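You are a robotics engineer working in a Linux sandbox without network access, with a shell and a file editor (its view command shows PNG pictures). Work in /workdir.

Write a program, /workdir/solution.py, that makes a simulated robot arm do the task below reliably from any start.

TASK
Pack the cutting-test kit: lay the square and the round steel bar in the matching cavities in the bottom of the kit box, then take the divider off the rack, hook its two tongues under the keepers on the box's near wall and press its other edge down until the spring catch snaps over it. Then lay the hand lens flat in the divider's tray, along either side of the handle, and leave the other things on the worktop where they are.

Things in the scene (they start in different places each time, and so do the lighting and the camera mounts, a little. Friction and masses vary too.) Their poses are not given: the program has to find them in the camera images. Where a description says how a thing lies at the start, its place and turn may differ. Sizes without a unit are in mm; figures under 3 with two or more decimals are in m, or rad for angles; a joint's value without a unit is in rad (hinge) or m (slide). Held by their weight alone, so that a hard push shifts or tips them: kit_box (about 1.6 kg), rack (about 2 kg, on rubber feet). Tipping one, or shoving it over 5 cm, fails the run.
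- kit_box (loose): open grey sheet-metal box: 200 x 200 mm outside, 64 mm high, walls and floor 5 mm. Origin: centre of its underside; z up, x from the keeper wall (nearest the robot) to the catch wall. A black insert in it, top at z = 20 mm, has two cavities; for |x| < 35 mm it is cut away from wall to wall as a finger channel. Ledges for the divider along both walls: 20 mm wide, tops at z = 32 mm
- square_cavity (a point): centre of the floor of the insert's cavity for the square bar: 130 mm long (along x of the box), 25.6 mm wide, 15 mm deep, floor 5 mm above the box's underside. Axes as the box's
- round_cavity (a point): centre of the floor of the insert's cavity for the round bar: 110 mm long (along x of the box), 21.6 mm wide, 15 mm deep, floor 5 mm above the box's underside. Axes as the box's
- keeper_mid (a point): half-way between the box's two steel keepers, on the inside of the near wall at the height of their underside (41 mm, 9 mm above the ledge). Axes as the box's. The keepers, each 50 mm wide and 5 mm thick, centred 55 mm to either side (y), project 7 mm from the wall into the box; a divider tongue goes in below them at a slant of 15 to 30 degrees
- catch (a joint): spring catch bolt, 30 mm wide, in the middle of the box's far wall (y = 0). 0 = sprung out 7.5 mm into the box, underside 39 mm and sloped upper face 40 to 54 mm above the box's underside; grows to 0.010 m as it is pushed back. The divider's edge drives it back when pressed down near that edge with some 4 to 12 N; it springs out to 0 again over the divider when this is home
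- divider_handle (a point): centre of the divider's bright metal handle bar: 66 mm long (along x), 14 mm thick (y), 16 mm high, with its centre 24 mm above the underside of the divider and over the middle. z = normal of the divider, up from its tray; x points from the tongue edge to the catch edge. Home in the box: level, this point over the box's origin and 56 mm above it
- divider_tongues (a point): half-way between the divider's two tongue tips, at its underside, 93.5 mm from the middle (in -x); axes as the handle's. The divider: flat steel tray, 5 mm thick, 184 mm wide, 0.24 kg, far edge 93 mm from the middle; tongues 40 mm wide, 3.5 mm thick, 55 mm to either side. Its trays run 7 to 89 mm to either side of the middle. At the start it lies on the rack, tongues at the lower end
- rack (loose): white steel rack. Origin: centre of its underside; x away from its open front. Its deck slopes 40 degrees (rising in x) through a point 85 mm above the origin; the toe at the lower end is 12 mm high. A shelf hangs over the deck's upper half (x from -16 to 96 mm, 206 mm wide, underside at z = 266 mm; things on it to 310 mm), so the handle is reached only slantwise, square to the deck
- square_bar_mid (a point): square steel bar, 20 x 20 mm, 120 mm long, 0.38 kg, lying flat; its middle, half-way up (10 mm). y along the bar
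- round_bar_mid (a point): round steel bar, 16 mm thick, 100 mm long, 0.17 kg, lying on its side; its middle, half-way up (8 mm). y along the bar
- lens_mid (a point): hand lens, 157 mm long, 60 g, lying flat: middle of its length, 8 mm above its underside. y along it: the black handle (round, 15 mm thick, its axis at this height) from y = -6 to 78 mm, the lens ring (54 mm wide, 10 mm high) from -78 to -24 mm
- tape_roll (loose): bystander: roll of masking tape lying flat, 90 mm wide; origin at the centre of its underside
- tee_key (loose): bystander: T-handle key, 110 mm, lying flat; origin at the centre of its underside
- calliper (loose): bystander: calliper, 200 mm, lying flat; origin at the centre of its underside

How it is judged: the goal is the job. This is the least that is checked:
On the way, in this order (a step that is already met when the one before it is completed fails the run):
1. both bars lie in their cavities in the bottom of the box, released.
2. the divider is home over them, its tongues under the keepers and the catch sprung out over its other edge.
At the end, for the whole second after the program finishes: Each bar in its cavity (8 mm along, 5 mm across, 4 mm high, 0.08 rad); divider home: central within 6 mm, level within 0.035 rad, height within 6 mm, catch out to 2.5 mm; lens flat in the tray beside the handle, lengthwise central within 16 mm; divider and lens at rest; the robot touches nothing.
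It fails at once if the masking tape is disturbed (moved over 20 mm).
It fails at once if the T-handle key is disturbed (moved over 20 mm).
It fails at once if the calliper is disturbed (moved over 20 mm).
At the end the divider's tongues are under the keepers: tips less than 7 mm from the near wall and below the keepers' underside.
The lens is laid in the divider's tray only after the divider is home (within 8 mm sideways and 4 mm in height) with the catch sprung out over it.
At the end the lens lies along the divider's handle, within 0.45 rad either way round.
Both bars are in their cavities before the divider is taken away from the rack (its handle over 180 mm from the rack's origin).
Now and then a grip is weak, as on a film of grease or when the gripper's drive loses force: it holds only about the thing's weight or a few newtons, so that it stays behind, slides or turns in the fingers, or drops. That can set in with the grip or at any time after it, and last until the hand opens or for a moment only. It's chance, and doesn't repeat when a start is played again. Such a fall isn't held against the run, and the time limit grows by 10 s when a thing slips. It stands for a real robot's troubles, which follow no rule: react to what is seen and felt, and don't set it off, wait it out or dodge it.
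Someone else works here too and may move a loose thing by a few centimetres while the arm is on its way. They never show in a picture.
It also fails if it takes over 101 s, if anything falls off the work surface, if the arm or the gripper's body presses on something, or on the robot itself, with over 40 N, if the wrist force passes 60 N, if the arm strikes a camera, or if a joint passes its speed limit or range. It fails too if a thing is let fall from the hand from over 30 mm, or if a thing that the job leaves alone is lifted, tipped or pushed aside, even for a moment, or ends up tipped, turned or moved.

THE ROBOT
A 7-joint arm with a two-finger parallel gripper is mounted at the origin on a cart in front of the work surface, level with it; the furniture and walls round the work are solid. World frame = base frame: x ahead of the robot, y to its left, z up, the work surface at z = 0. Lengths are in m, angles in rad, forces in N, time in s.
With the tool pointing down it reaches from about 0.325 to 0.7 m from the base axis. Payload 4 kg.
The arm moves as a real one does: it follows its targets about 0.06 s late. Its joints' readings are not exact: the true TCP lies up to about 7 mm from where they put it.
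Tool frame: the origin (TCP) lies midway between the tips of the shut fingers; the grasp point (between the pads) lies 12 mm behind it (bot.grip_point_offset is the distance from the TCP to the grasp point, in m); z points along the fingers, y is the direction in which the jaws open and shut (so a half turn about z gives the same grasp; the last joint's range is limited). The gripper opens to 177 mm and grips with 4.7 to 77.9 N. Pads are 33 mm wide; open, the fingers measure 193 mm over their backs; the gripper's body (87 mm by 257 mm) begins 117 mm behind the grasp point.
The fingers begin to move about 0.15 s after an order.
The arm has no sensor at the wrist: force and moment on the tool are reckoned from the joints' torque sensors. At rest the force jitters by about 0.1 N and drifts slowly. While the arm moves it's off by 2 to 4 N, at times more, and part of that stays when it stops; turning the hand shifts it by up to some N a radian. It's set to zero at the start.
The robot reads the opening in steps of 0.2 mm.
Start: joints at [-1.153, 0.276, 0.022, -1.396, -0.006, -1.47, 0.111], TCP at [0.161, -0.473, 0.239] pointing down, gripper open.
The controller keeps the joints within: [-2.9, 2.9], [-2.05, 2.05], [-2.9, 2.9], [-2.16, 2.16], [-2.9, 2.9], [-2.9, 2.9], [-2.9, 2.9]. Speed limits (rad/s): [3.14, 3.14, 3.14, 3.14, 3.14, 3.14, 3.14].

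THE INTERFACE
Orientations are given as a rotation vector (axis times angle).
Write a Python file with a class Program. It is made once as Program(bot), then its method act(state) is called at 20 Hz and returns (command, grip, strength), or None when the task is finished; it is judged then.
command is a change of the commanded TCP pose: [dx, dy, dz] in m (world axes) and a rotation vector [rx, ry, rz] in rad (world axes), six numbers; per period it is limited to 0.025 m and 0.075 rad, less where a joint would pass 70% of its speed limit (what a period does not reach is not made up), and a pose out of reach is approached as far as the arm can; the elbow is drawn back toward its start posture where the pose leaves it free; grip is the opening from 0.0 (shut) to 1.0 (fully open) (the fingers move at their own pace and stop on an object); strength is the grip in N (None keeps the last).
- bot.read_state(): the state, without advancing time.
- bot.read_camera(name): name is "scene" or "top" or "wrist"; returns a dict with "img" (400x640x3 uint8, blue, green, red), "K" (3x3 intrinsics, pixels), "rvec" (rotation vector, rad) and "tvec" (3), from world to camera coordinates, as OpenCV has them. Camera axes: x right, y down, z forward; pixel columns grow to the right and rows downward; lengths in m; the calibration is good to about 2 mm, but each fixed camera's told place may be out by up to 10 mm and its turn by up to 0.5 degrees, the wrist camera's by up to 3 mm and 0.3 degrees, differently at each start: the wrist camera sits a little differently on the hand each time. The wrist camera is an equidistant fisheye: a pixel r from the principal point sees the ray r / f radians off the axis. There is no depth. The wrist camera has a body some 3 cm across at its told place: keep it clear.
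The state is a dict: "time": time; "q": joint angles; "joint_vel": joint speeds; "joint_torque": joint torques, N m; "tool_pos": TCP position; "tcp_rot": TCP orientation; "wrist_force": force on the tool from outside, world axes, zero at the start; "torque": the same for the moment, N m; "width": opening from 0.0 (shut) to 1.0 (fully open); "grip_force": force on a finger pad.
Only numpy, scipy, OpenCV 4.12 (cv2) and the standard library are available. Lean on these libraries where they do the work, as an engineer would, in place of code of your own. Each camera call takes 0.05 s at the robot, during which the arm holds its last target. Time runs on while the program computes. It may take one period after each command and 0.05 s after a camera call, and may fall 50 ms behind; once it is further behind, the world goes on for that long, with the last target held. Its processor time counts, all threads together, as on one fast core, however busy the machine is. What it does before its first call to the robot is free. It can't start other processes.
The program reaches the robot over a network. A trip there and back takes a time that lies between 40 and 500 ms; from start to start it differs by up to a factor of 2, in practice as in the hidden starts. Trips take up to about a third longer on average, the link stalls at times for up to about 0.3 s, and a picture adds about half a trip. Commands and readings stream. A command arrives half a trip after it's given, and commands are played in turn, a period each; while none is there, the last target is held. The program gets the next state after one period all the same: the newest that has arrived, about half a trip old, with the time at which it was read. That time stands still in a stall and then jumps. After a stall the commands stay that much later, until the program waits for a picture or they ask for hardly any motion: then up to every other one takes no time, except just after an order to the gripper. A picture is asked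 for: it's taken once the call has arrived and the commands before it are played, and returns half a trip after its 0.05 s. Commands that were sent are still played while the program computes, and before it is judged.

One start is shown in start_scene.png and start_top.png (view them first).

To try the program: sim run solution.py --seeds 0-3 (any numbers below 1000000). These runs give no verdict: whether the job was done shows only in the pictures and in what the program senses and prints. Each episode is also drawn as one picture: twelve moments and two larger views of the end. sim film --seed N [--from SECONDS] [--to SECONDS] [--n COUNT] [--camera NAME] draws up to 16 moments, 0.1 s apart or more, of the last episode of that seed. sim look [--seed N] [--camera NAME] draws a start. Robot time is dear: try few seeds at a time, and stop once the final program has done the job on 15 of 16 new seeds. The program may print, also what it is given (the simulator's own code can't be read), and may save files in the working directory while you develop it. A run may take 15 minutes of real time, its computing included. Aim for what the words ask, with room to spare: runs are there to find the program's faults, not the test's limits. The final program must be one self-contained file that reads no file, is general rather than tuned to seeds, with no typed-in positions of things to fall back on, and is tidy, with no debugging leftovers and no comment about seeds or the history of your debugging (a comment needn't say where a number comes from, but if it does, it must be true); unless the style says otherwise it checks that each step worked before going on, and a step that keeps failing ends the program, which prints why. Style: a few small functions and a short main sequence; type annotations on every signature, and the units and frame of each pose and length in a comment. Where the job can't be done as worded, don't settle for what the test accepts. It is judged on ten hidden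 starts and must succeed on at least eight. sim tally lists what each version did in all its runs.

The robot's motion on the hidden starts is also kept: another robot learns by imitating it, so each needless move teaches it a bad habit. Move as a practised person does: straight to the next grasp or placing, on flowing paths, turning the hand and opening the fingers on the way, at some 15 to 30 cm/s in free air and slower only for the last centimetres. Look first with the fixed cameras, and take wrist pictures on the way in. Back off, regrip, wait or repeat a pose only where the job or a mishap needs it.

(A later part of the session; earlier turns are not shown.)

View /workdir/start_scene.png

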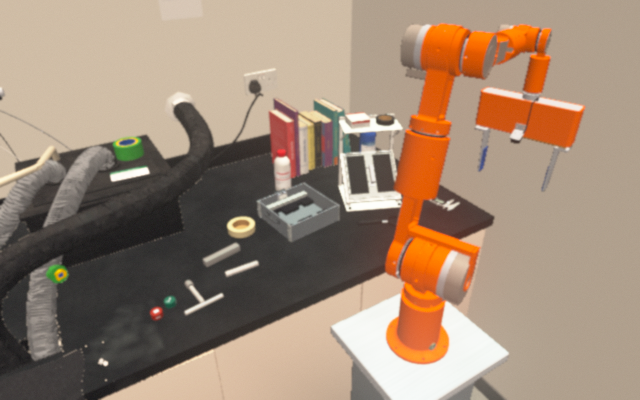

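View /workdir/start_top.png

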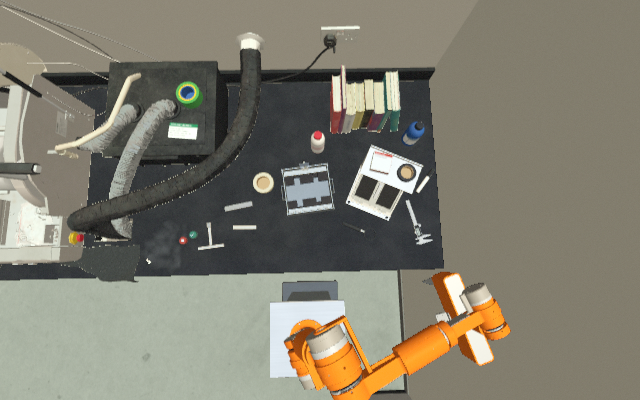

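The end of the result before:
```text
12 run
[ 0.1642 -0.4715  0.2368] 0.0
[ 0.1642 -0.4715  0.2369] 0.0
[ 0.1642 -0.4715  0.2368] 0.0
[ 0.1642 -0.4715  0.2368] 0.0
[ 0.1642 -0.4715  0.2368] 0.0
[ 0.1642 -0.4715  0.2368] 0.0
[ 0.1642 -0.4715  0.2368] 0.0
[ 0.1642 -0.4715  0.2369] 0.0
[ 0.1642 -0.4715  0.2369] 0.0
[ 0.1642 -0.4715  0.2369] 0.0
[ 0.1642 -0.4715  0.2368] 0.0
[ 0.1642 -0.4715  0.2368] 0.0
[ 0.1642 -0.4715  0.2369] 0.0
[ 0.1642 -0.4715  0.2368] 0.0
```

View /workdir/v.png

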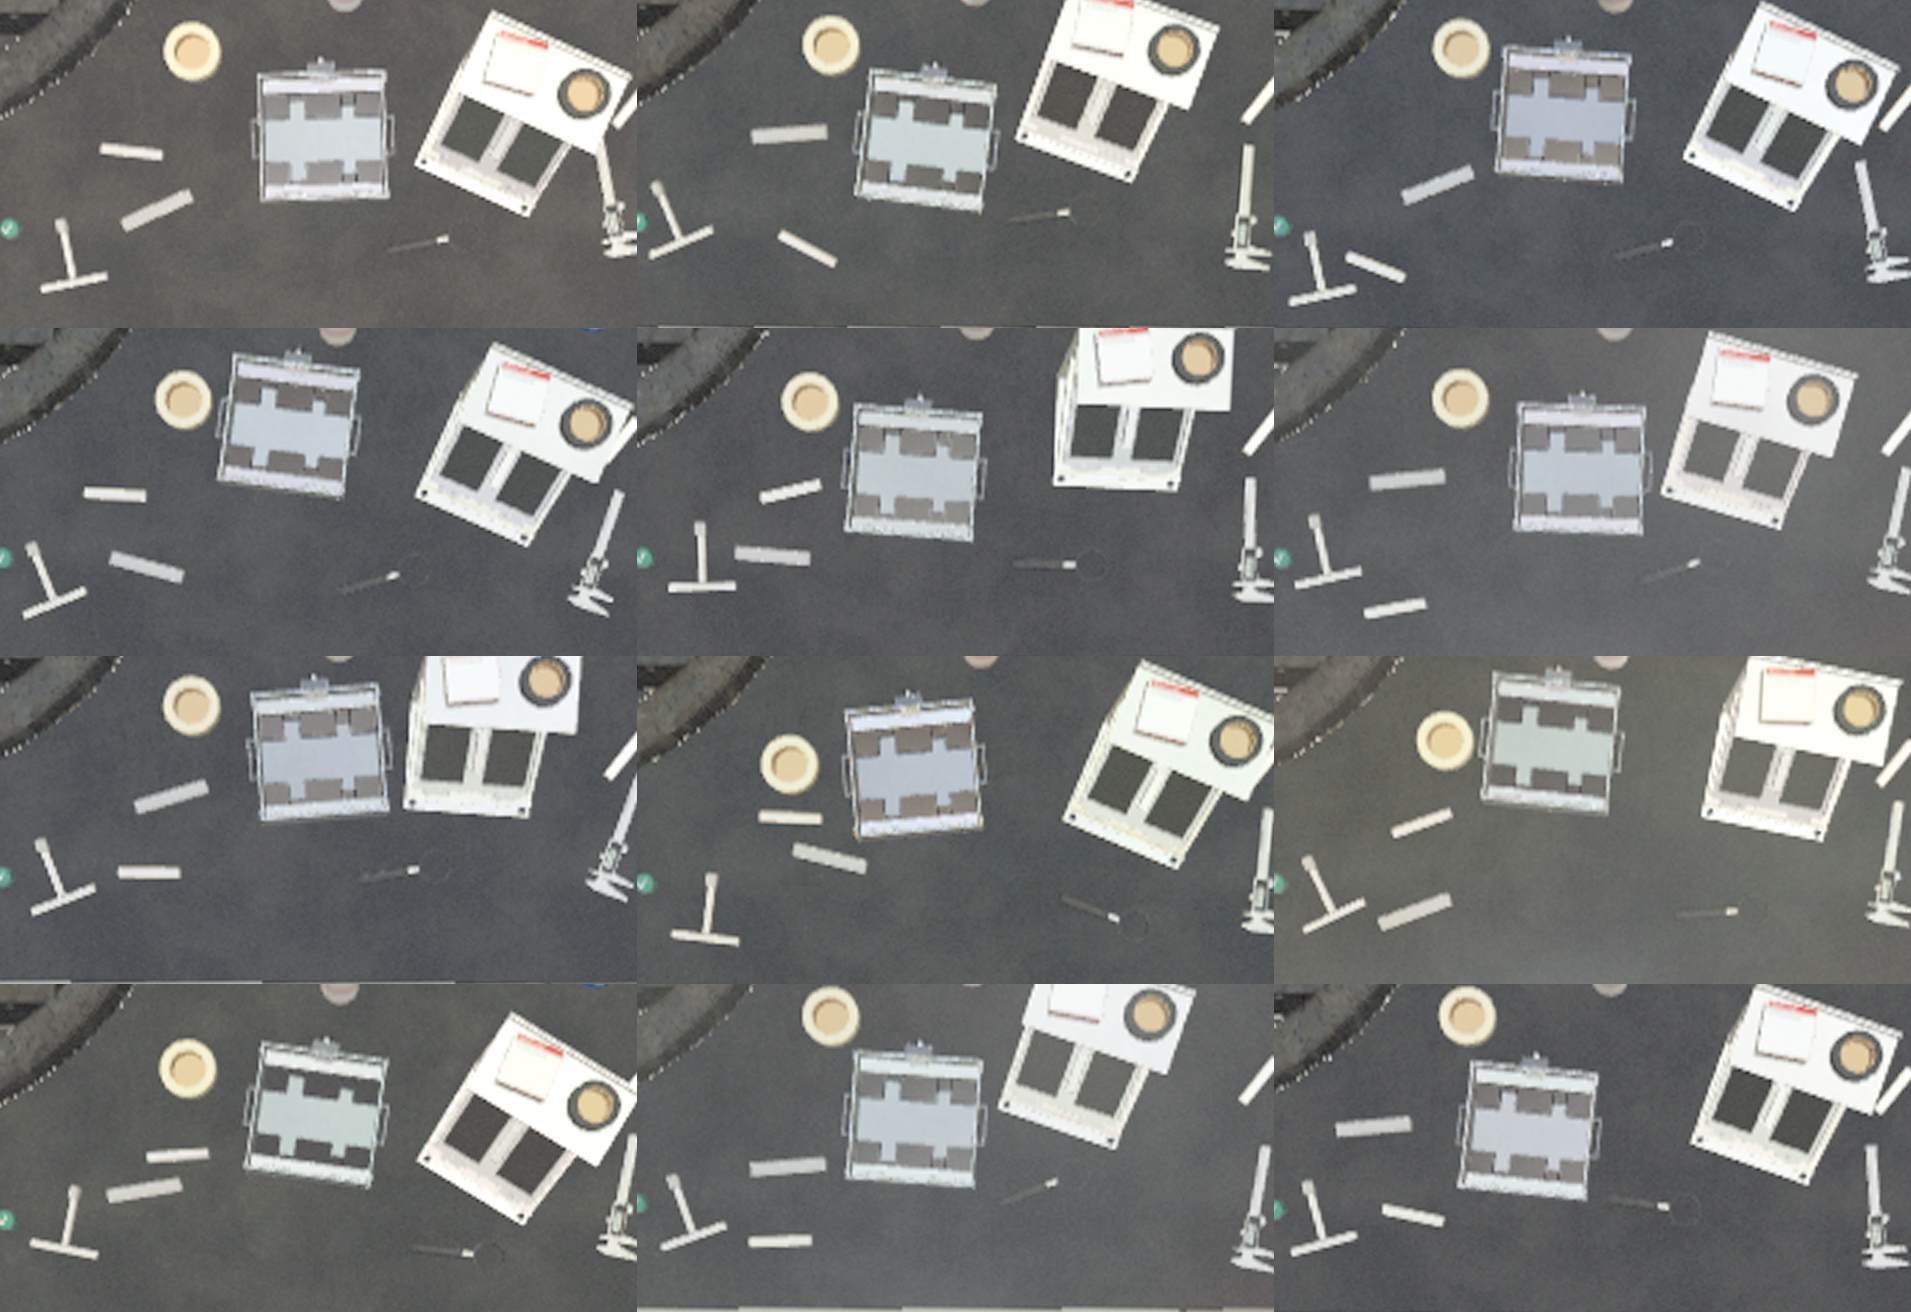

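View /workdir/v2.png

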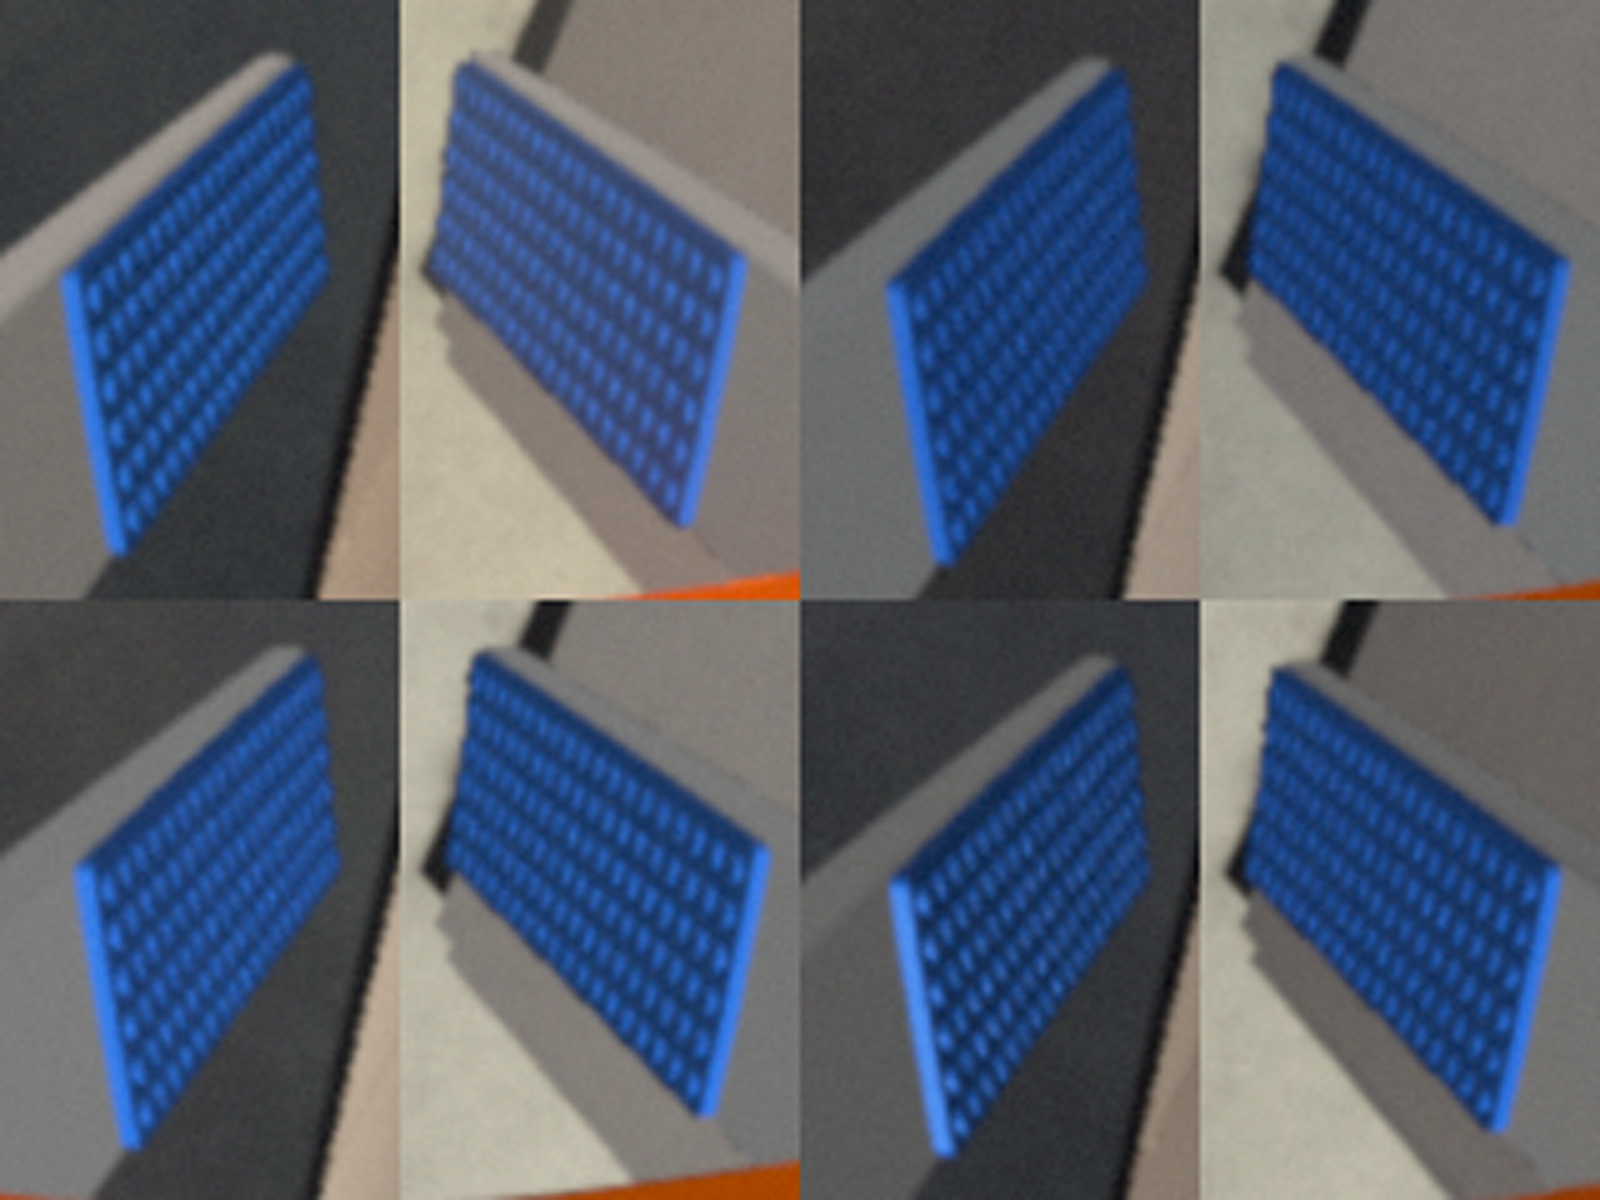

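```bash
cd /workdir; cat > per.py <<'E'
from __future__ import annotations
from typing import Callable, NamedTuple, Sequence
import cv2
import numpy as np
from scipy.optimize import least_squares
from scipy.spatial.transform import Rotation

Array = np.ndarray
Model = Callable[[Array], Array]

def pose(x=0,y=0,z=0,yaw=0,pitch=0,roll=0):
    t=np.eye(4); t[:3,:3]=Rotation.from_euler('ZYX',[yaw,-pitch,roll],degrees=True).as_matrix(); t[:3,3]=x,y,z; return t
def rigid(xyz,rotvec):
    t=np.eye(4); t[:3,:3]=cv2.Rodrigues(np.asarray(rotvec,float))[0]; t[:3,3]=np.ravel(xyz); return t
def angles(t):
    return Rotation.from_matrix(t[:3,:3]).as_euler('ZYX',degrees=True)*(1,-1,1)
def apply(t,p): return np.asarray(p)@t[:3,:3].T+t[:3,3]
inv=np.linalg.inv
def show(t): return np.r_[t[:3,3],angles(t)].round(2)

class View:
    def __init__(s,shot,fisheye):
        s.bgr=shot['img']; s.k=shot['K']; s.fisheye=fisheye
        s.pose=inv(rigid(np.ravel(shot['tvec'])*1e3,shot['rvec']))
        s.grey=cv2.cvtColor(s.bgr,cv2.COLOR_BGR2GRAY).astype(np.float32)
        s.free=np.ones(s.grey.shape,np.uint8)
    def project(s,frame,pts):
        p=apply(inv(s.pose)@frame,pts)
        r=np.hypot(p[...,:1],p[...,1:2])+1e-9
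        sc=np.arctan2(r,p[...,2:])/r if s.fisheye else 1/p[...,2:]
        return p[...,:2]*sc*s.k[0,0]+s.k[:2,2]
    def eye(s,frame): return apply(inv(frame),s.pose[:3,3])
def sample(img,uv,interp=cv2.INTER_LINEAR):
    return cv2.remap(img,uv.astype(np.float32),None,interp)
def line(a,b,step=6,trim=2):
    a,b=np.array(a,float),np.array(b,float); L=np.linalg.norm(b-a)
    u=np.linspace(trim/L,1-trim/L,max(2,round(L/step)+1))[:,None]; p=a+u*(b-a)
    return np.stack([p[:-1],p[1:]],1)
def measure(view,frame,segs,reach):
    ends=view.project(frame,segs); mid=ends.mean(1); t=ends[:,1]-ends[:,0]
    n=t[:,::-1]*(1,-1)/(np.linalg.norm(t,axis=1,keepdims=True)+1e-9)
    steps=np.arange(-reach-2,reach+3)
    across=mid[:,None]+steps[:,None]*n[:,None]
    prof=sum(sample(view.grey,across+f*t[:,None],cv2.INTER_CUBIC) for f in(-.33,0,.33))/3
    g=prof[:,2:]-prof[:,:-2]
    i=g[:,1:-1].argmax(1); r=np.arange(len(i)); a,b,c=g[r,i],g[r,i+1],g[r,i+2]
    off=i-reach+np.clip((c-a)/(2*np.maximum(2*b-a-c,1e-6)),-1,1)
    free=sample(view.free,across,cv2.INTER_NEAREST).all(1)
    return mid,n,off,np.where((b>=a)&(b>=c),b,0),free
def fit(view,model,guess,slack,reaches=(6,3,2)):
    sc=np.array(slack,float)*np.r_[1,1,1,[np.pi/180]*3]
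    def at(x): return guess@rigid(x[:3]*sc[:3],x[3:]*sc[3:])
    x=np.zeros(6)
    for reach in reaches:
        segs=model(view.eye(at(x))); mid,n,off,c,free=measure(view,at(x),segs,reach)
        use=free&(c>8)
        pts=segs.mean(1); base=view.project(at(x),pts)
        J=np.stack([((view.project(at(x+d),pts)-base)*n).sum(1)/.01 for d in .01*np.eye(6)],1)
        w=1/(.2*reach)
        A=np.vstack([J[use]*w,np.eye(6)]); b=np.r_[off[use]*w,-x]
        x=x+least_squares(lambda d:A@d-b,np.zeros(6),lambda d:A.copy(),loss='soft_l1' if reach>2 else 'cauchy',ftol=1e-4).x
    mid,n,off,c,free=measure(view,at(x),segs,2)
    return at(x),((c>8)&(abs(off)<1)&free).sum()/max(free.sum(),1),free.mean()
def draw(view,frame,model,scale=3):
    im=cv2.resize(view.bgr,None,fx=scale,fy=scale,interpolation=cv2.INTER_CUBIC)
    for a,b in view.project(frame,model(view.eye(frame))):
        cv2.line(im,tuple(((a+.5)*scale-.5).round().astype(int)),tuple(((b+.5)*scale-.5).round().astype(int)),(0,0,255),1)
    return im
def ortho(view,frame,x0,x1,y0,y1,res):
    X,Y=np.meshgrid(np.arange(x1,x0,-res),np.arange(y1,y0,-res),indexing='ij')
    return sample(view.bgr,view.project(frame,np.stack([X,Y,0*X],-1)),cv2.INTER_CUBIC)
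E
cat > m1.py <<'E'
from per import *
import pickle
np.set_printoptions(precision=2,suppress=True,linewidth=170)
log,pics=pickle.load(open('d/ex1.pk','rb'))
V={t:View(c,t not in('top','top2','scene')) for t,c,s in pics}
for t,v in V.items():
    if v.fisheye:
        b,g,r=cv2.split(v.bgr.astype(np.int16)); v.free=1-cv2.dilate(((b-r>50)|(r-b>90)).astype(np.uint8),np.ones((9,9),np.uint8))
def wall(eye,a,b,z0,z1):
    d=np.subtract(b,a); e=eye[:2]-a
    z=z0 if d[0]*e[1]-d[1]*e[0]>0 else z1
    return line((*a,z),(*b,z))
def parts(eye,ys=40,yr=-45):
    P={}
    h=[(-35,-95),(35,-95)]
    half=[(35,-95),(35,yr-10.8),(55,yr-10.8),(55,yr+10.8),(35,yr+10.8),(35,ys-12.8),(65,ys-12.8),(65,ys+12.8),(35,ys+12.8),(35,95)]
    ring=half+[(-x,y) for x,y in half[::-1]]
    for i,(a,b) in enumerate(zip(ring,ring[1:]+ring[:1])): P[f'ins{a}{b}']=wall(eye,a,b,5,20)
    P['ledge far']=line((75,90,32),(75,-90,32)); P['ledge near']=line((-75,-90,32),(-75,90,32))
    P['ledge far o']=line((95,-90,32),(95,90,32));P['ledge near o']=line((-95,25,32),(-95,-25,32))
    c=[(100,-100,64),(100,100,64),(-100,100,64),(-100,-100,64)]
    for i in range(4): P[f'rim{i}']=line(c[i],c[(i+1)%4],trim=20)
    return P
model=lambda e:np.vstack([v for k,v in parts(e).items() if not k.startswith('rim')])
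res={}
for t in 'box0 box1 box2 box3 box4 boxt top'.split():
    v=V[t]; T=pose(648,-30,0,-9)
    T,q,f=fit(v,model,T,(20,20,5,1,1,5),(12,8,5)); T,q,f=fit(v,model,T,(5,5,5,2,2,2))
    print(t,show(T),q,f)
    for k,s in parts(v.eye(T)).items():
        mid,n,off,c,free=measure(v,T,s,3); ok=free&(c>8)
        res.setdefault(k,[]).append(np.median(off[ok]) if ok.any() else np.nan)
    if t=='box2': cv2.imwrite('v.png',draw(v,T,lambda e:np.vstack(list(parts(e).values()))))
for k,r in res.items(): print(f'{k:34}',np.array(r))
E
python3 m1.py
```

```text
box0 [640.23 -23.68  -2.53  -7.68  -2.38  -0.47] 0.8333333333333334 0.8807339449541285
box1 [639.84 -24.08  -2.44  -7.68  -2.45  -0.09] 0.8577981651376146 1.0
box2 [641.01 -23.96   1.01  -7.75  -1.22   0.3 ] 0.7830188679245284 0.9724770642201835
box3 [643.2  -23.74  -4.13  -7.8    3.46  -0.22] 0.8465116279069768 0.9862385321100917
box4 [640.1  -23.61  -3.33  -7.7   -3.25  -0.07] 0.7974683544303798 0.7247706422018348
boxt [645.82 -22.68  -6.05  -7.75   2.88   0.04] 0.8440366972477065 1.0
top [648.24 -28.74 -16.97  -8.82   3.08  -0.22] 0.908256880733945 1.0
ins(35, -95)(35, -55.8)            [-0.16 -0.07 -0.69 -0.32  0.09 -0.2  -0.11]
ins(35, -55.8)(55, -55.8)          [-0.08 -0.38  0.2  -0.2  -1.3  -0.57 -0.03]
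ins(55, -55.8)(55, -34.2)          [-0.28 -0.18 -0.87 -0.17 -0.64 -0.09 -0.17]
ins(55, -34.2)(35, -34.2)          [-0.89 -0.7  -1.46 -0.91 -0.09 -0.39 -0.07]
ins(35, -34.2)(35, 27.2)           [-0.17 -0.05 -0.59 -0.41 -0.04 -0.21 -0.09]
ins(35, 27.2)(65, 27.2)            [ 0.17  0.17 -0.07 -0.44  0.1  -0.32  0.03]
ins(65, 27.2)(65, 52.8)            [-0.76 -0.71 -1.15 -0.15 -1.87 -0.18 -0.14]
ins(65, 52.8)(35, 52.8)            [-1.39 -1.86 -1.08 -1.2  -2.27 -1.04 -0.13]
ins(35, 52.8)(35, 95)              [-0.15 -0.07 -0.64 -0.45 -0.21 -0.32 -0.12]
ins(35, 95)(-35, 95)               [ 0.25  0.41  1.8   0.07  0.33 -0.02 -2.25]
ins(-35, 95)(-35, 52.8)            [-0.55 -0.59 -0.44 -0.46 -0.43 -0.79 -0.19]
ins(-35, 52.8)(-65, 52.8)          [-1.   -1.06 -0.49 -2.03 -0.89 -1.27 -0.11]
ins(-65, 52.8)(-65, 27.2)          [ 0.04 -0.05 -0.2  -0.82  0.1  -1.09  0.24]
ins(-65, 27.2)(-35, 27.2)          [  nan -0.03 -0.44  0.13 -0.67 -0.06  0.  ]
ins(-35, 27.2)(-35, -34.2)         [-0.37 -0.34 -0.26 -0.31 -0.41 -0.83 -0.18]
ins(-35, -34.2)(-55, -34.2)        [-1.44 -1.81 -1.82 -0.09 -1.06 -0.18 -0.03]
ins(-55, -34.2)(-55, -55.8)        [-0.12 -0.06 -0.38 -0.51  0.03 -0.94 -0.18]
ins(-55, -55.8)(-35, -55.8)        [  nan  0.68  0.79 -1.25  0.12 -0.8  -0.07]
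ins(-35, -55.8)(-35, -95)          [ 0.1  -0.23 -0.24 -0.25 -0.27 -0.83 -0.17]
ins(-35, -95)(35, -95)             [-2.02 -2.75 -2.18 -3.25 -3.17 -3.16 -2.47]
ledge far                          [-0.19 -0.14 -0.05  0.09   nan -0.03 -0.11]
ledge near                         [-0.06 -0.05 -0.03 -0.04  0.01 -0.05 -0.25]
ledge far o                        [-0.24 -0.49  0.    0.5    nan  0.05 -0.2 ]
ledge near o                       [ 0.39  0.82  0.74  0.9   0.99  0.63 -0.75]
rim0                               [ 1.35  1.77  1.35 -0.39   nan -0.69  0.68]
rim1                               [ 1.57  1.25  2.9   0.84  1.5   0.2  -0.03]
rim2                               [-0.19   nan  0.57  1.28 -0.03  0.96  0.12]
rim3                               [-2.55 -2.07 -1.65 -2.88 -2.47 -2.95 -1.06]
```

```bash
cd /workdir; python3 - <<'E'
s=open('per.py').read()
s=s.replace("s.grey=cv2.cvtColor(s.bgr,cv2.COLOR_BGR2GRAY).astype(np.float32)","s.grey=255*(cv2.cvtColor(s.bgr,cv2.COLOR_BGR2GRAY)/np.float32(255))**GAMMA")
s=s.replace("Array = np","GAMMA=2.2\nArray = np")
open('per.py','w').write(s)
E
sed -i 's/ys=40,yr=-45/ys=42,yr=-43/; s/(5,5,5,2,2,2)/(5,5,5,.3,.3,2)/;s/(20,20,5,1,1,5)/(20,20,5,.1,.1,5)/' m1.py; python3 m1.py
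```

```text
box0 [640.92 -25.16  -0.23  -7.71  -0.54   0.05] 0.9481865284974094 0.8853211009174312
box1 [640.47 -25.71  -0.21  -7.71  -0.69   0.23] 0.9403669724770642 1.0
box2 [640.95 -25.77   1.12  -7.74  -0.22   0.26] 0.943127962085308 0.9678899082568807
box3 [640.66 -25.41   0.9   -7.71   0.89   0.01] 0.9252336448598131 0.981651376146789
box4 [641.19 -25.86   0.37  -7.8   -0.28   0.27] 0.9620253164556962 0.7247706422018348
boxt [641.7  -24.36   1.14  -7.69   0.76   0.11] 0.926605504587156 1.0
top [644.45 -30.97  -3.55  -8.76   0.12  -0.06] 0.9357798165137615 1.0
ins(35, -95)(35, -53.8)            [ 0.08  0.05  0.   -0.2  -0.01 -0.2  -0.07]
ins(35, -53.8)(55, -53.8)          [0.34 0.22 0.62 0.75 0.66 0.43 0.28]
ins(55, -53.8)(55, -32.2)          [ 0.12  0.12 -0.12 -0.28  0.02 -0.14 -0.16]
ins(55, -32.2)(35, -32.2)          [-0.4  -0.41 -1.03 -0.89 -0.91 -0.28 -0.12]
ins(35, -32.2)(35, 29.2)           [ 0.09  0.05  0.02 -0.22 -0.04 -0.25 -0.07]
ins(35, 29.2)(65, 29.2)            [-0.1  -0.21 -0.1  -0.39 -0.32 -0.23  0.16]
ins(65, 29.2)(65, 54.8)            [-0.01  0.06 -0.39 -0.31 -0.03 -0.29 -0.13]
ins(65, 54.8)(35, 54.8)            [ 0.02 -0.08 -0.11 -0.17 -0.23 -0.17 -0.08]
ins(35, 54.8)(35, 95)              [ 0.07  0.03 -0.06 -0.33 -0.12 -0.3  -0.09]
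ins(35, 95)(-35, 95)               [-0.04 -0.07  0.1  -0.05 -0.03 -0.06  0.08]
ins(-35, 95)(-35, 54.8)            [-0.07 -0.15  0.02 -0.02 -0.28 -0.06 -0.  ]
ins(-35, 54.8)(-65, 54.8)          [ 0.09  0.07  0.09 -0.04 -0.07  0.08 -0.03]
ins(-65, 54.8)(-65, 29.2)          [-0.08  0.   -0.02  0.12 -0.17 -0.16  0.32]
ins(-65, 29.2)(-35, 29.2)          [  nan -0.14 -0.19 -0.07 -0.29 -0.12  0.14]
ins(-35, 29.2)(-35, -32.2)         [-0.04 -0.06 -0.01  0.04 -0.22 -0.11 -0.04]
ins(-35, -32.2)(-55, -32.2)        [-0.76 -1.1  -1.05 -0.71 -1.01 -0.29 -0.04]
ins(-55, -32.2)(-55, -53.8)        [-0.03  0.03 -0.03  0.01 -0.08 -0.03 -0.03]
ins(-55, -53.8)(-35, -53.8)        [ nan 0.86 0.95 0.45 0.94 0.54 0.27]
ins(-35, -53.8)(-35, -95)          [ 0.06 -0.04  0.04  0.07 -0.13 -0.11 -0.02]
ins(-35, -95)(35, -95)             [-0.18 -0.3  -0.01 -0.23 -0.17 -0.26 -1.74]
ledge far                          [ 0.2   0.26  0.23  0.01   nan -0.   -0.06]
ledge near                         [ 0.03 -0.    0.15  0.14 -0.09  0.04 -0.04]
ledge far o                        [0.15 0.19 0.37 0.68  nan 0.19 0.09]
ledge near o                       [ 0.64  0.92  0.81  1.74  0.95  1.38 -0.14]
rim0                               [1.04 1.41 1.35 0.92  nan 0.37 2.93]
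rim1                               [ 0.93  0.95  1.29  0.99  1.43  0.53 -0.24]
rim2                               [0.8   nan 1.28 1.07 1.42 0.7  0.18]
rim3                               [ 0.3   0.74  1.15  0.61  1.09  0.18 -0.22]
```

```bash
cd /workdir; cat > m2.py <<'E'
exec(open('m1.py').read().split('def wall')[0])
import glob
def rect(x0,x1,y0,y1,z): 
    c=[(x1,y0,z),(x1,y1,z),(x0,y1,z),(x0,y0,z)][::-1]
    return [line(c[i],c[(i+1)%4]) for i in range(4)]
def parts(x0=-78,x1=82,y0=15,y1=82):
    return rect(x0,x1,y0,y1,5.3)+rect(x0,x1,-y1,-y0,5.3)
import sys
model=lambda e:np.vstack(parts())
o=[]
for t in 'rack0 rack1 lens0 boxt box0'.split():
    v=V[t]; T=pose(614,-318,85,-15,40)
    T,q,f=fit(v,model,T,(20,20,5,.1,.1,5),(20,12,8,5)); T,q,f=fit(v,model,T,(5,5,5,1,1,2))
    print(t,show(T),q,f)
    print(np.array([np.median(measure(v,T,s,4)[2]) for s in parts()]))
    if t in('rack1','boxt'):
      im=ortho(v,T@pose(z=5),-120,110,-115,115,.25)
      for k in range(-100,101,10): cv2.line(im,(460+4*k,0),(460+4*k,15),(0,0,255)); cv2.line(im,(0,440+4*k),(15,440+4*k),(0,0,255))
      o.append(im)
cv2.imwrite('v.png',np.hstack(o))
E
python3 m2.py
```

View /workdir/v.png

```text
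rack0 [ 613.21 -311.76   92.12  -14.32   40.06   -0.43] 0.8571428571428571 0.875
[2.21 0.01 0.14 0.42 2.62 0.23 0.17 0.02]
rack1 [ 613.73 -312.05   90.33  -14.35   40.19   -0.7 ] 0.8650793650793651 0.8289473684210527
[3.07 0.05 0.06 0.71 2.99 0.12 0.12 0.04]
lens0 [ 615.43 -307.76   93.5   -14.37   40.41   -0.75] 0.8355263157894737 1.0
[ 3.77  0.02  0.1   0.62  3.48  0.12  0.06 -0.01]
boxt [ 630.73 -324.12   73.47  -12.25   42.49   -5.81] 0.6776315789473685 1.0
[ 0.02  1.95  0.04  0.2  -0.11  0.02 -2.12 -0.01]
box0 [ 631.4  -282.55  117.28   -4.89   46.85  -10.31] 0.6415094339622641 0.6973684210526315
[-0.05  0.02  0.19  1.41 -0.06  2.34 -4.   -4.  ]
```

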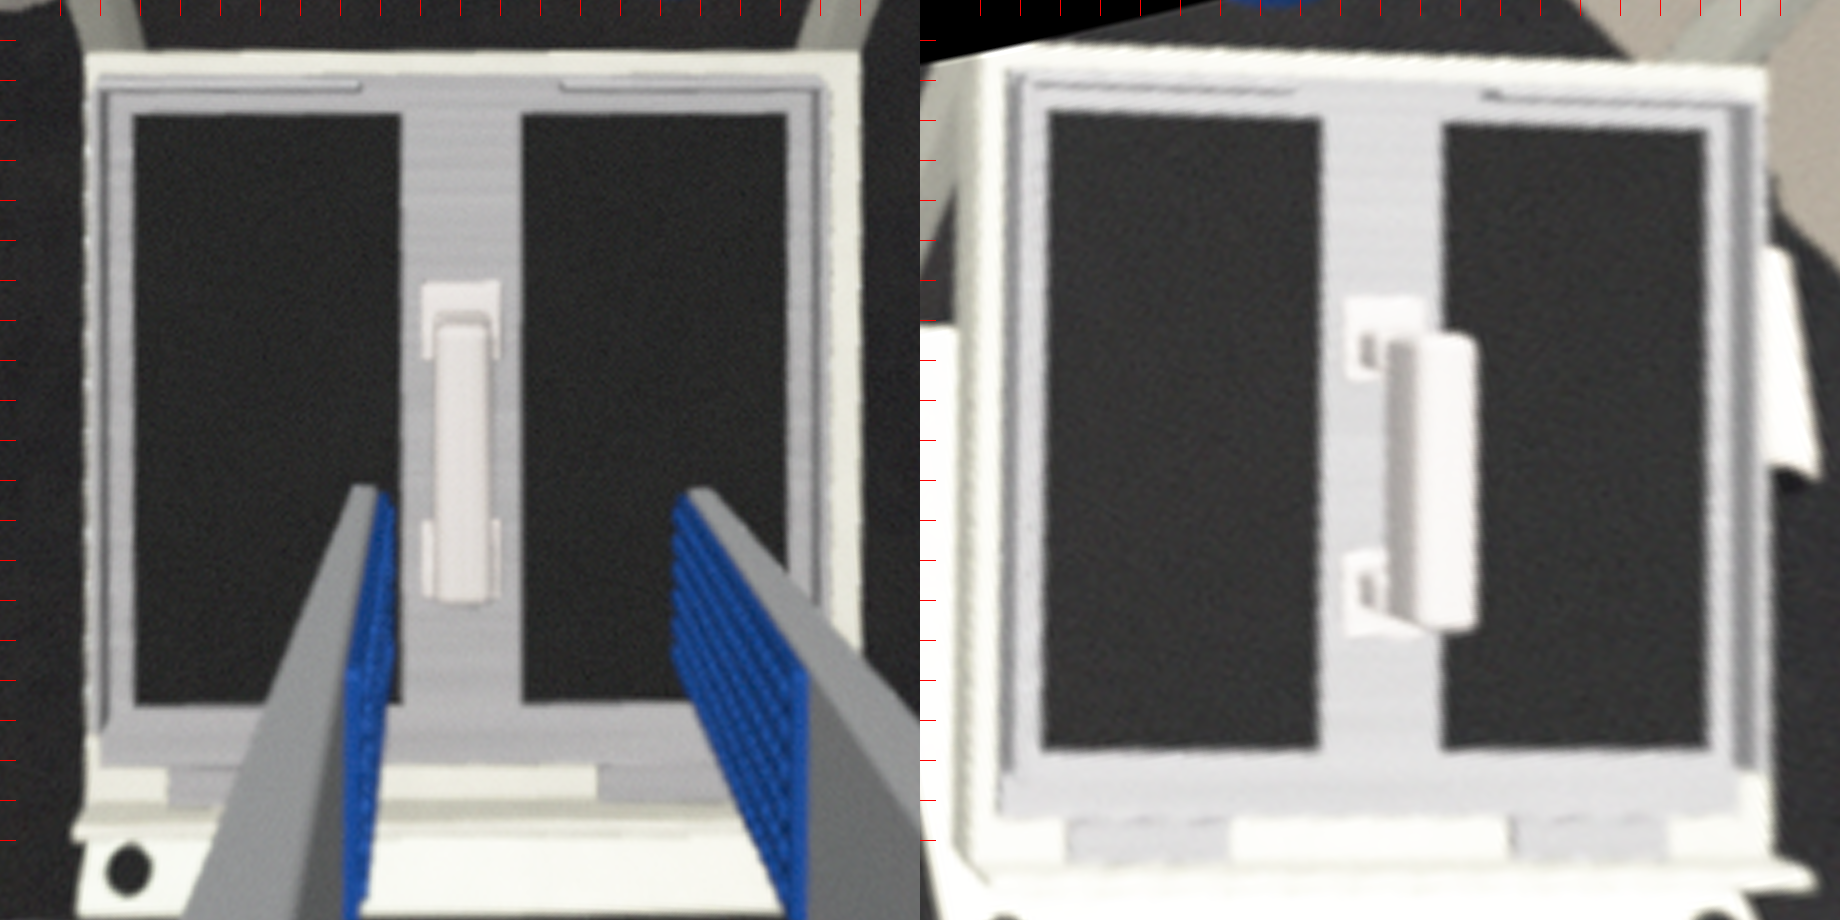

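```bash
cd /workdir; cat > m2.py <<'E'
exec(open('m1.py').read().split('def wall')[0])
def rect(x0,x1,y0,y1,z): 
    c=[(x1,y0,z),(x1,y1,z),(x0,y1,z),(x0,y0,z)][::-1]
    return [line(c[i],c[(i+1)%4]) for i in range(4)]
def parts(x0=-68,x1=83,y0=15,y1=83.5):
    return rect(x0,x1,y0,y1,5.3)+rect(x0,x1,-y1,-y0,5.3)
model=lambda e:np.vstack(parts())
for y1 in (82,83,84,85):
  k=y1/82
  model=lambda e:np.vstack(parts(-66.3*k,81.8*k,15*k,y1))
  print(y1)
  for t in 'rack0 rack1 lens0 lens1 boxt box0 box3'.split():
    v=V[t]; T=pose(614,-312,87,-14.3,40)
    T,q,f=fit(v,model,T,(5,5,5,.1,.1,1),(8,5)); T,q,f=fit(v,model,T,(5,5,5,1,1,2))
    print(t,show(T),round(q,2),np.array([np.median(measure(v,T,s,4)[2]) for s in parts(-66.3*k,81.8*k,15*k,y1)]))
    if y1==84 and t in('rack1','lens0'):
        # profiles
        for name,a,b,z in (('x centre',(-110,50),(110,50),4),('x far',(80,5),(110,5),5),('feet',(-50,9),(50,9),6.5),('y tongue',(-88,-110),(-88,110),3.5),('y',(-75,-110),(-75,110),5)):
            u=np.linspace(0,1,int(np.hypot(*np.subtract(a,b))*4)+1)[:,None]; P=np.c_[a+u*np.subtract(b,a),u*0+z]
            pr=sample(v.grey,v.project(T,P)[None],cv2.INTER_CUBIC)[0]; g=abs(np.gradient(cv2.GaussianBlur(pr[None],(0,0),2)[0]))
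            from scipy.signal import find_peaks
            i=find_peaks(g,1.5)[0]; print('   ',name,P[i,0 if name[0]!='y' else 1])
E
python3 m2.py
```

```text
82
rack0 [ 613.52 -311.9    92.33  -14.31   40.11   -0.03] 0.99 [ 0.12  0.02 -0.    0.35  0.02  0.3   0.02  0.07]
rack1 [ 613.86 -312.19   90.54  -14.33   40.08   -0.24] 0.98 [ 0.14  0.01  0.01  0.56 -0.04  0.27  0.05  0.08]
lens0 [ 616.18 -307.95   93.05  -14.3    40.4    -0.05] 1.0 [ 0.06  0.01  0.07  0.37  0.01  0.32 -0.01  0.02]
lens1 [ 615.47 -307.78   90.86  -14.37   40.48    0.1 ] 1.0 [ 0.03  0.03 -4.    0.71 -0.03  0.25 -4.    0.04]
boxt [ 616.65 -304.35   91.03  -14.43   40.18    0.46] 0.92 [ 0.    0.07 -0.    0.25 -0.03  0.2  -0.02 -0.01]
box0 [ 619.04 -307.62   85.97  -15.62   39.49    1.74] 0.86 [-0.   -0.03  0.01  0.   -0.05  1.67 -4.   -4.  ]
box3 [ 616.39 -304.99   89.53  -14.15   40.52   -0.38] 0.9 [-0.    0.03 -0.03  0.05 -0.04  0.96 -4.   -4.  ]
83
rack0 [ 615.88 -312.53   88.02  -14.31   40.11   -0.03] 0.99 [ 0.12  0.02 -0.    0.36  0.02  0.3   0.02  0.07]
rack1 [ 615.51 -312.67   87.07  -14.33   40.08   -0.23] 0.98 [ 0.14  0.01  0.    0.56 -0.05  0.26  0.05  0.08]
lens0 [ 618.64 -307.8    89.03  -14.3    40.4    -0.05] 1.0 [ 0.06  0.01  0.07  0.37  0.01  0.31 -0.01  0.02]
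lens1 [ 617.42 -307.74   88.27  -14.37   40.48    0.09] 1.0 [ 0.03  0.03 -4.    0.71 -0.02  0.25 -4.    0.05]
boxt [ 618.44 -307.86   86.84  -14.43   40.18    0.46] 0.92 [ 0.    0.07 -0.01  0.25 -0.03  0.2  -0.02 -0.01]
box0 [ 617.82 -310.97   82.39  -15.62   39.49    1.74] 0.86 [-0.01 -0.02  0.    0.   -0.04  1.68 -4.   -4.  ]
box3 [ 617.34 -308.52   86.67  -14.15   40.52   -0.38] 0.9 [-0.01  0.03 -0.03  0.05 -0.04  0.96 -4.   -4.  ]
84
rack0 [ 618.25 -313.16   83.72  -14.31   40.11   -0.03] 0.99 [ 0.12  0.02 -0.    0.36  0.02  0.3   0.02  0.07]
rack1 [ 617.15 -313.16   83.59  -14.33   40.08   -0.24] 0.98 [ 0.14  0.01  0.    0.56 -0.04  0.26  0.04  0.08]
    x centre [-68.    84.    88.25  90.25  93.5   99.25]
    x far [82.25 84.5  89.5  93.5  98.75]
    feet [-39.5  -20.25  20.75  39.75]
    y tongue [-108.5   -89.25  -67.5   -34.75   20.5    36.25   58.5    75.25   95.75]
    y [-100.5   -89.25  -61.75   19.     34.25   53.5    91.     93.     95.5 ]
lens0 [ 621.1  -307.66   85.02  -14.3    40.4    -0.05] 1.0 [ 0.07  0.01  0.06  0.36  0.01  0.32 -0.02  0.02]
    x centre [-101.75  -97.75  -94.5   -86.    -82.75  -68.25   83.75   88.5    90.5    94.     99.  ]
    x far [93.75 99.  ]
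    feet [-41.25 -38.25  28.25  30.5   40.25]
    y tongue [-104.    -75.75  -35.75   34.5    36.75   75.25   95.5 ]
    y [-103.75  -93.     92.     95.25]
lens1 [ 619.38 -307.71   85.68  -14.37   40.48    0.1 ] 1.0 [ 0.02  0.02 -4.    0.71 -0.02  0.25 -4.    0.04]
boxt [ 620.22 -311.37   82.65  -14.42   40.18    0.46] 0.92 [ 0.    0.07 -0.01  0.25 -0.03  0.21 -0.02 -0.01]
box0 [ 616.61 -314.33   78.81  -15.61   39.49    1.74] 0.86 [-0.01 -0.03  0.    0.   -0.04  1.66 -4.   -4.  ]
box3 [ 618.29 -312.06   83.81  -14.15   40.52   -0.38] 0.91 [-0.01  0.03 -0.03  0.05 -0.04  0.96 -4.   -4.  ]
85
rack0 [ 620.59 -313.8    79.42  -14.31   40.08    0.  ] 0.99 [0.09 0.   0.01 0.35 0.02 0.31 0.03 0.02]
rack1 [ 618.77 -313.64   80.14  -14.32   40.05   -0.23] 0.98 [ 0.18 -0.02  0.01  0.54 -0.1   0.28  0.03  0.06]
lens0 [ 623.56 -307.52   80.99  -14.31   40.4    -0.03] 1.0 [ 0.05  0.02  0.07  0.38  0.01  0.32 -0.02  0.03]
lens1 [ 613.64 -310.02  102.49  -12.12   36.5    -8.33] 0.67 [ 0.02  0.   -4.    0.52 -0.03  1.85 -4.    1.34]
boxt [ 622.   -314.87   78.47  -14.42   40.19    0.46] 0.92 [-0.01  0.07 -0.01  0.24 -0.01  0.29 -0.01 -0.  ]
box0 [ 615.35 -317.79   75.09  -15.63   39.47    1.76] 0.86 [-0.   -0.04  0.03  0.03 -0.02  1.35 -4.   -4.  ]
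box3 [ 619.24 -315.62   80.94  -14.15   40.51   -0.38] 0.9 [-0.    0.03 -0.01  0.07 -0.04  1.   -4.   -4.  ]
```

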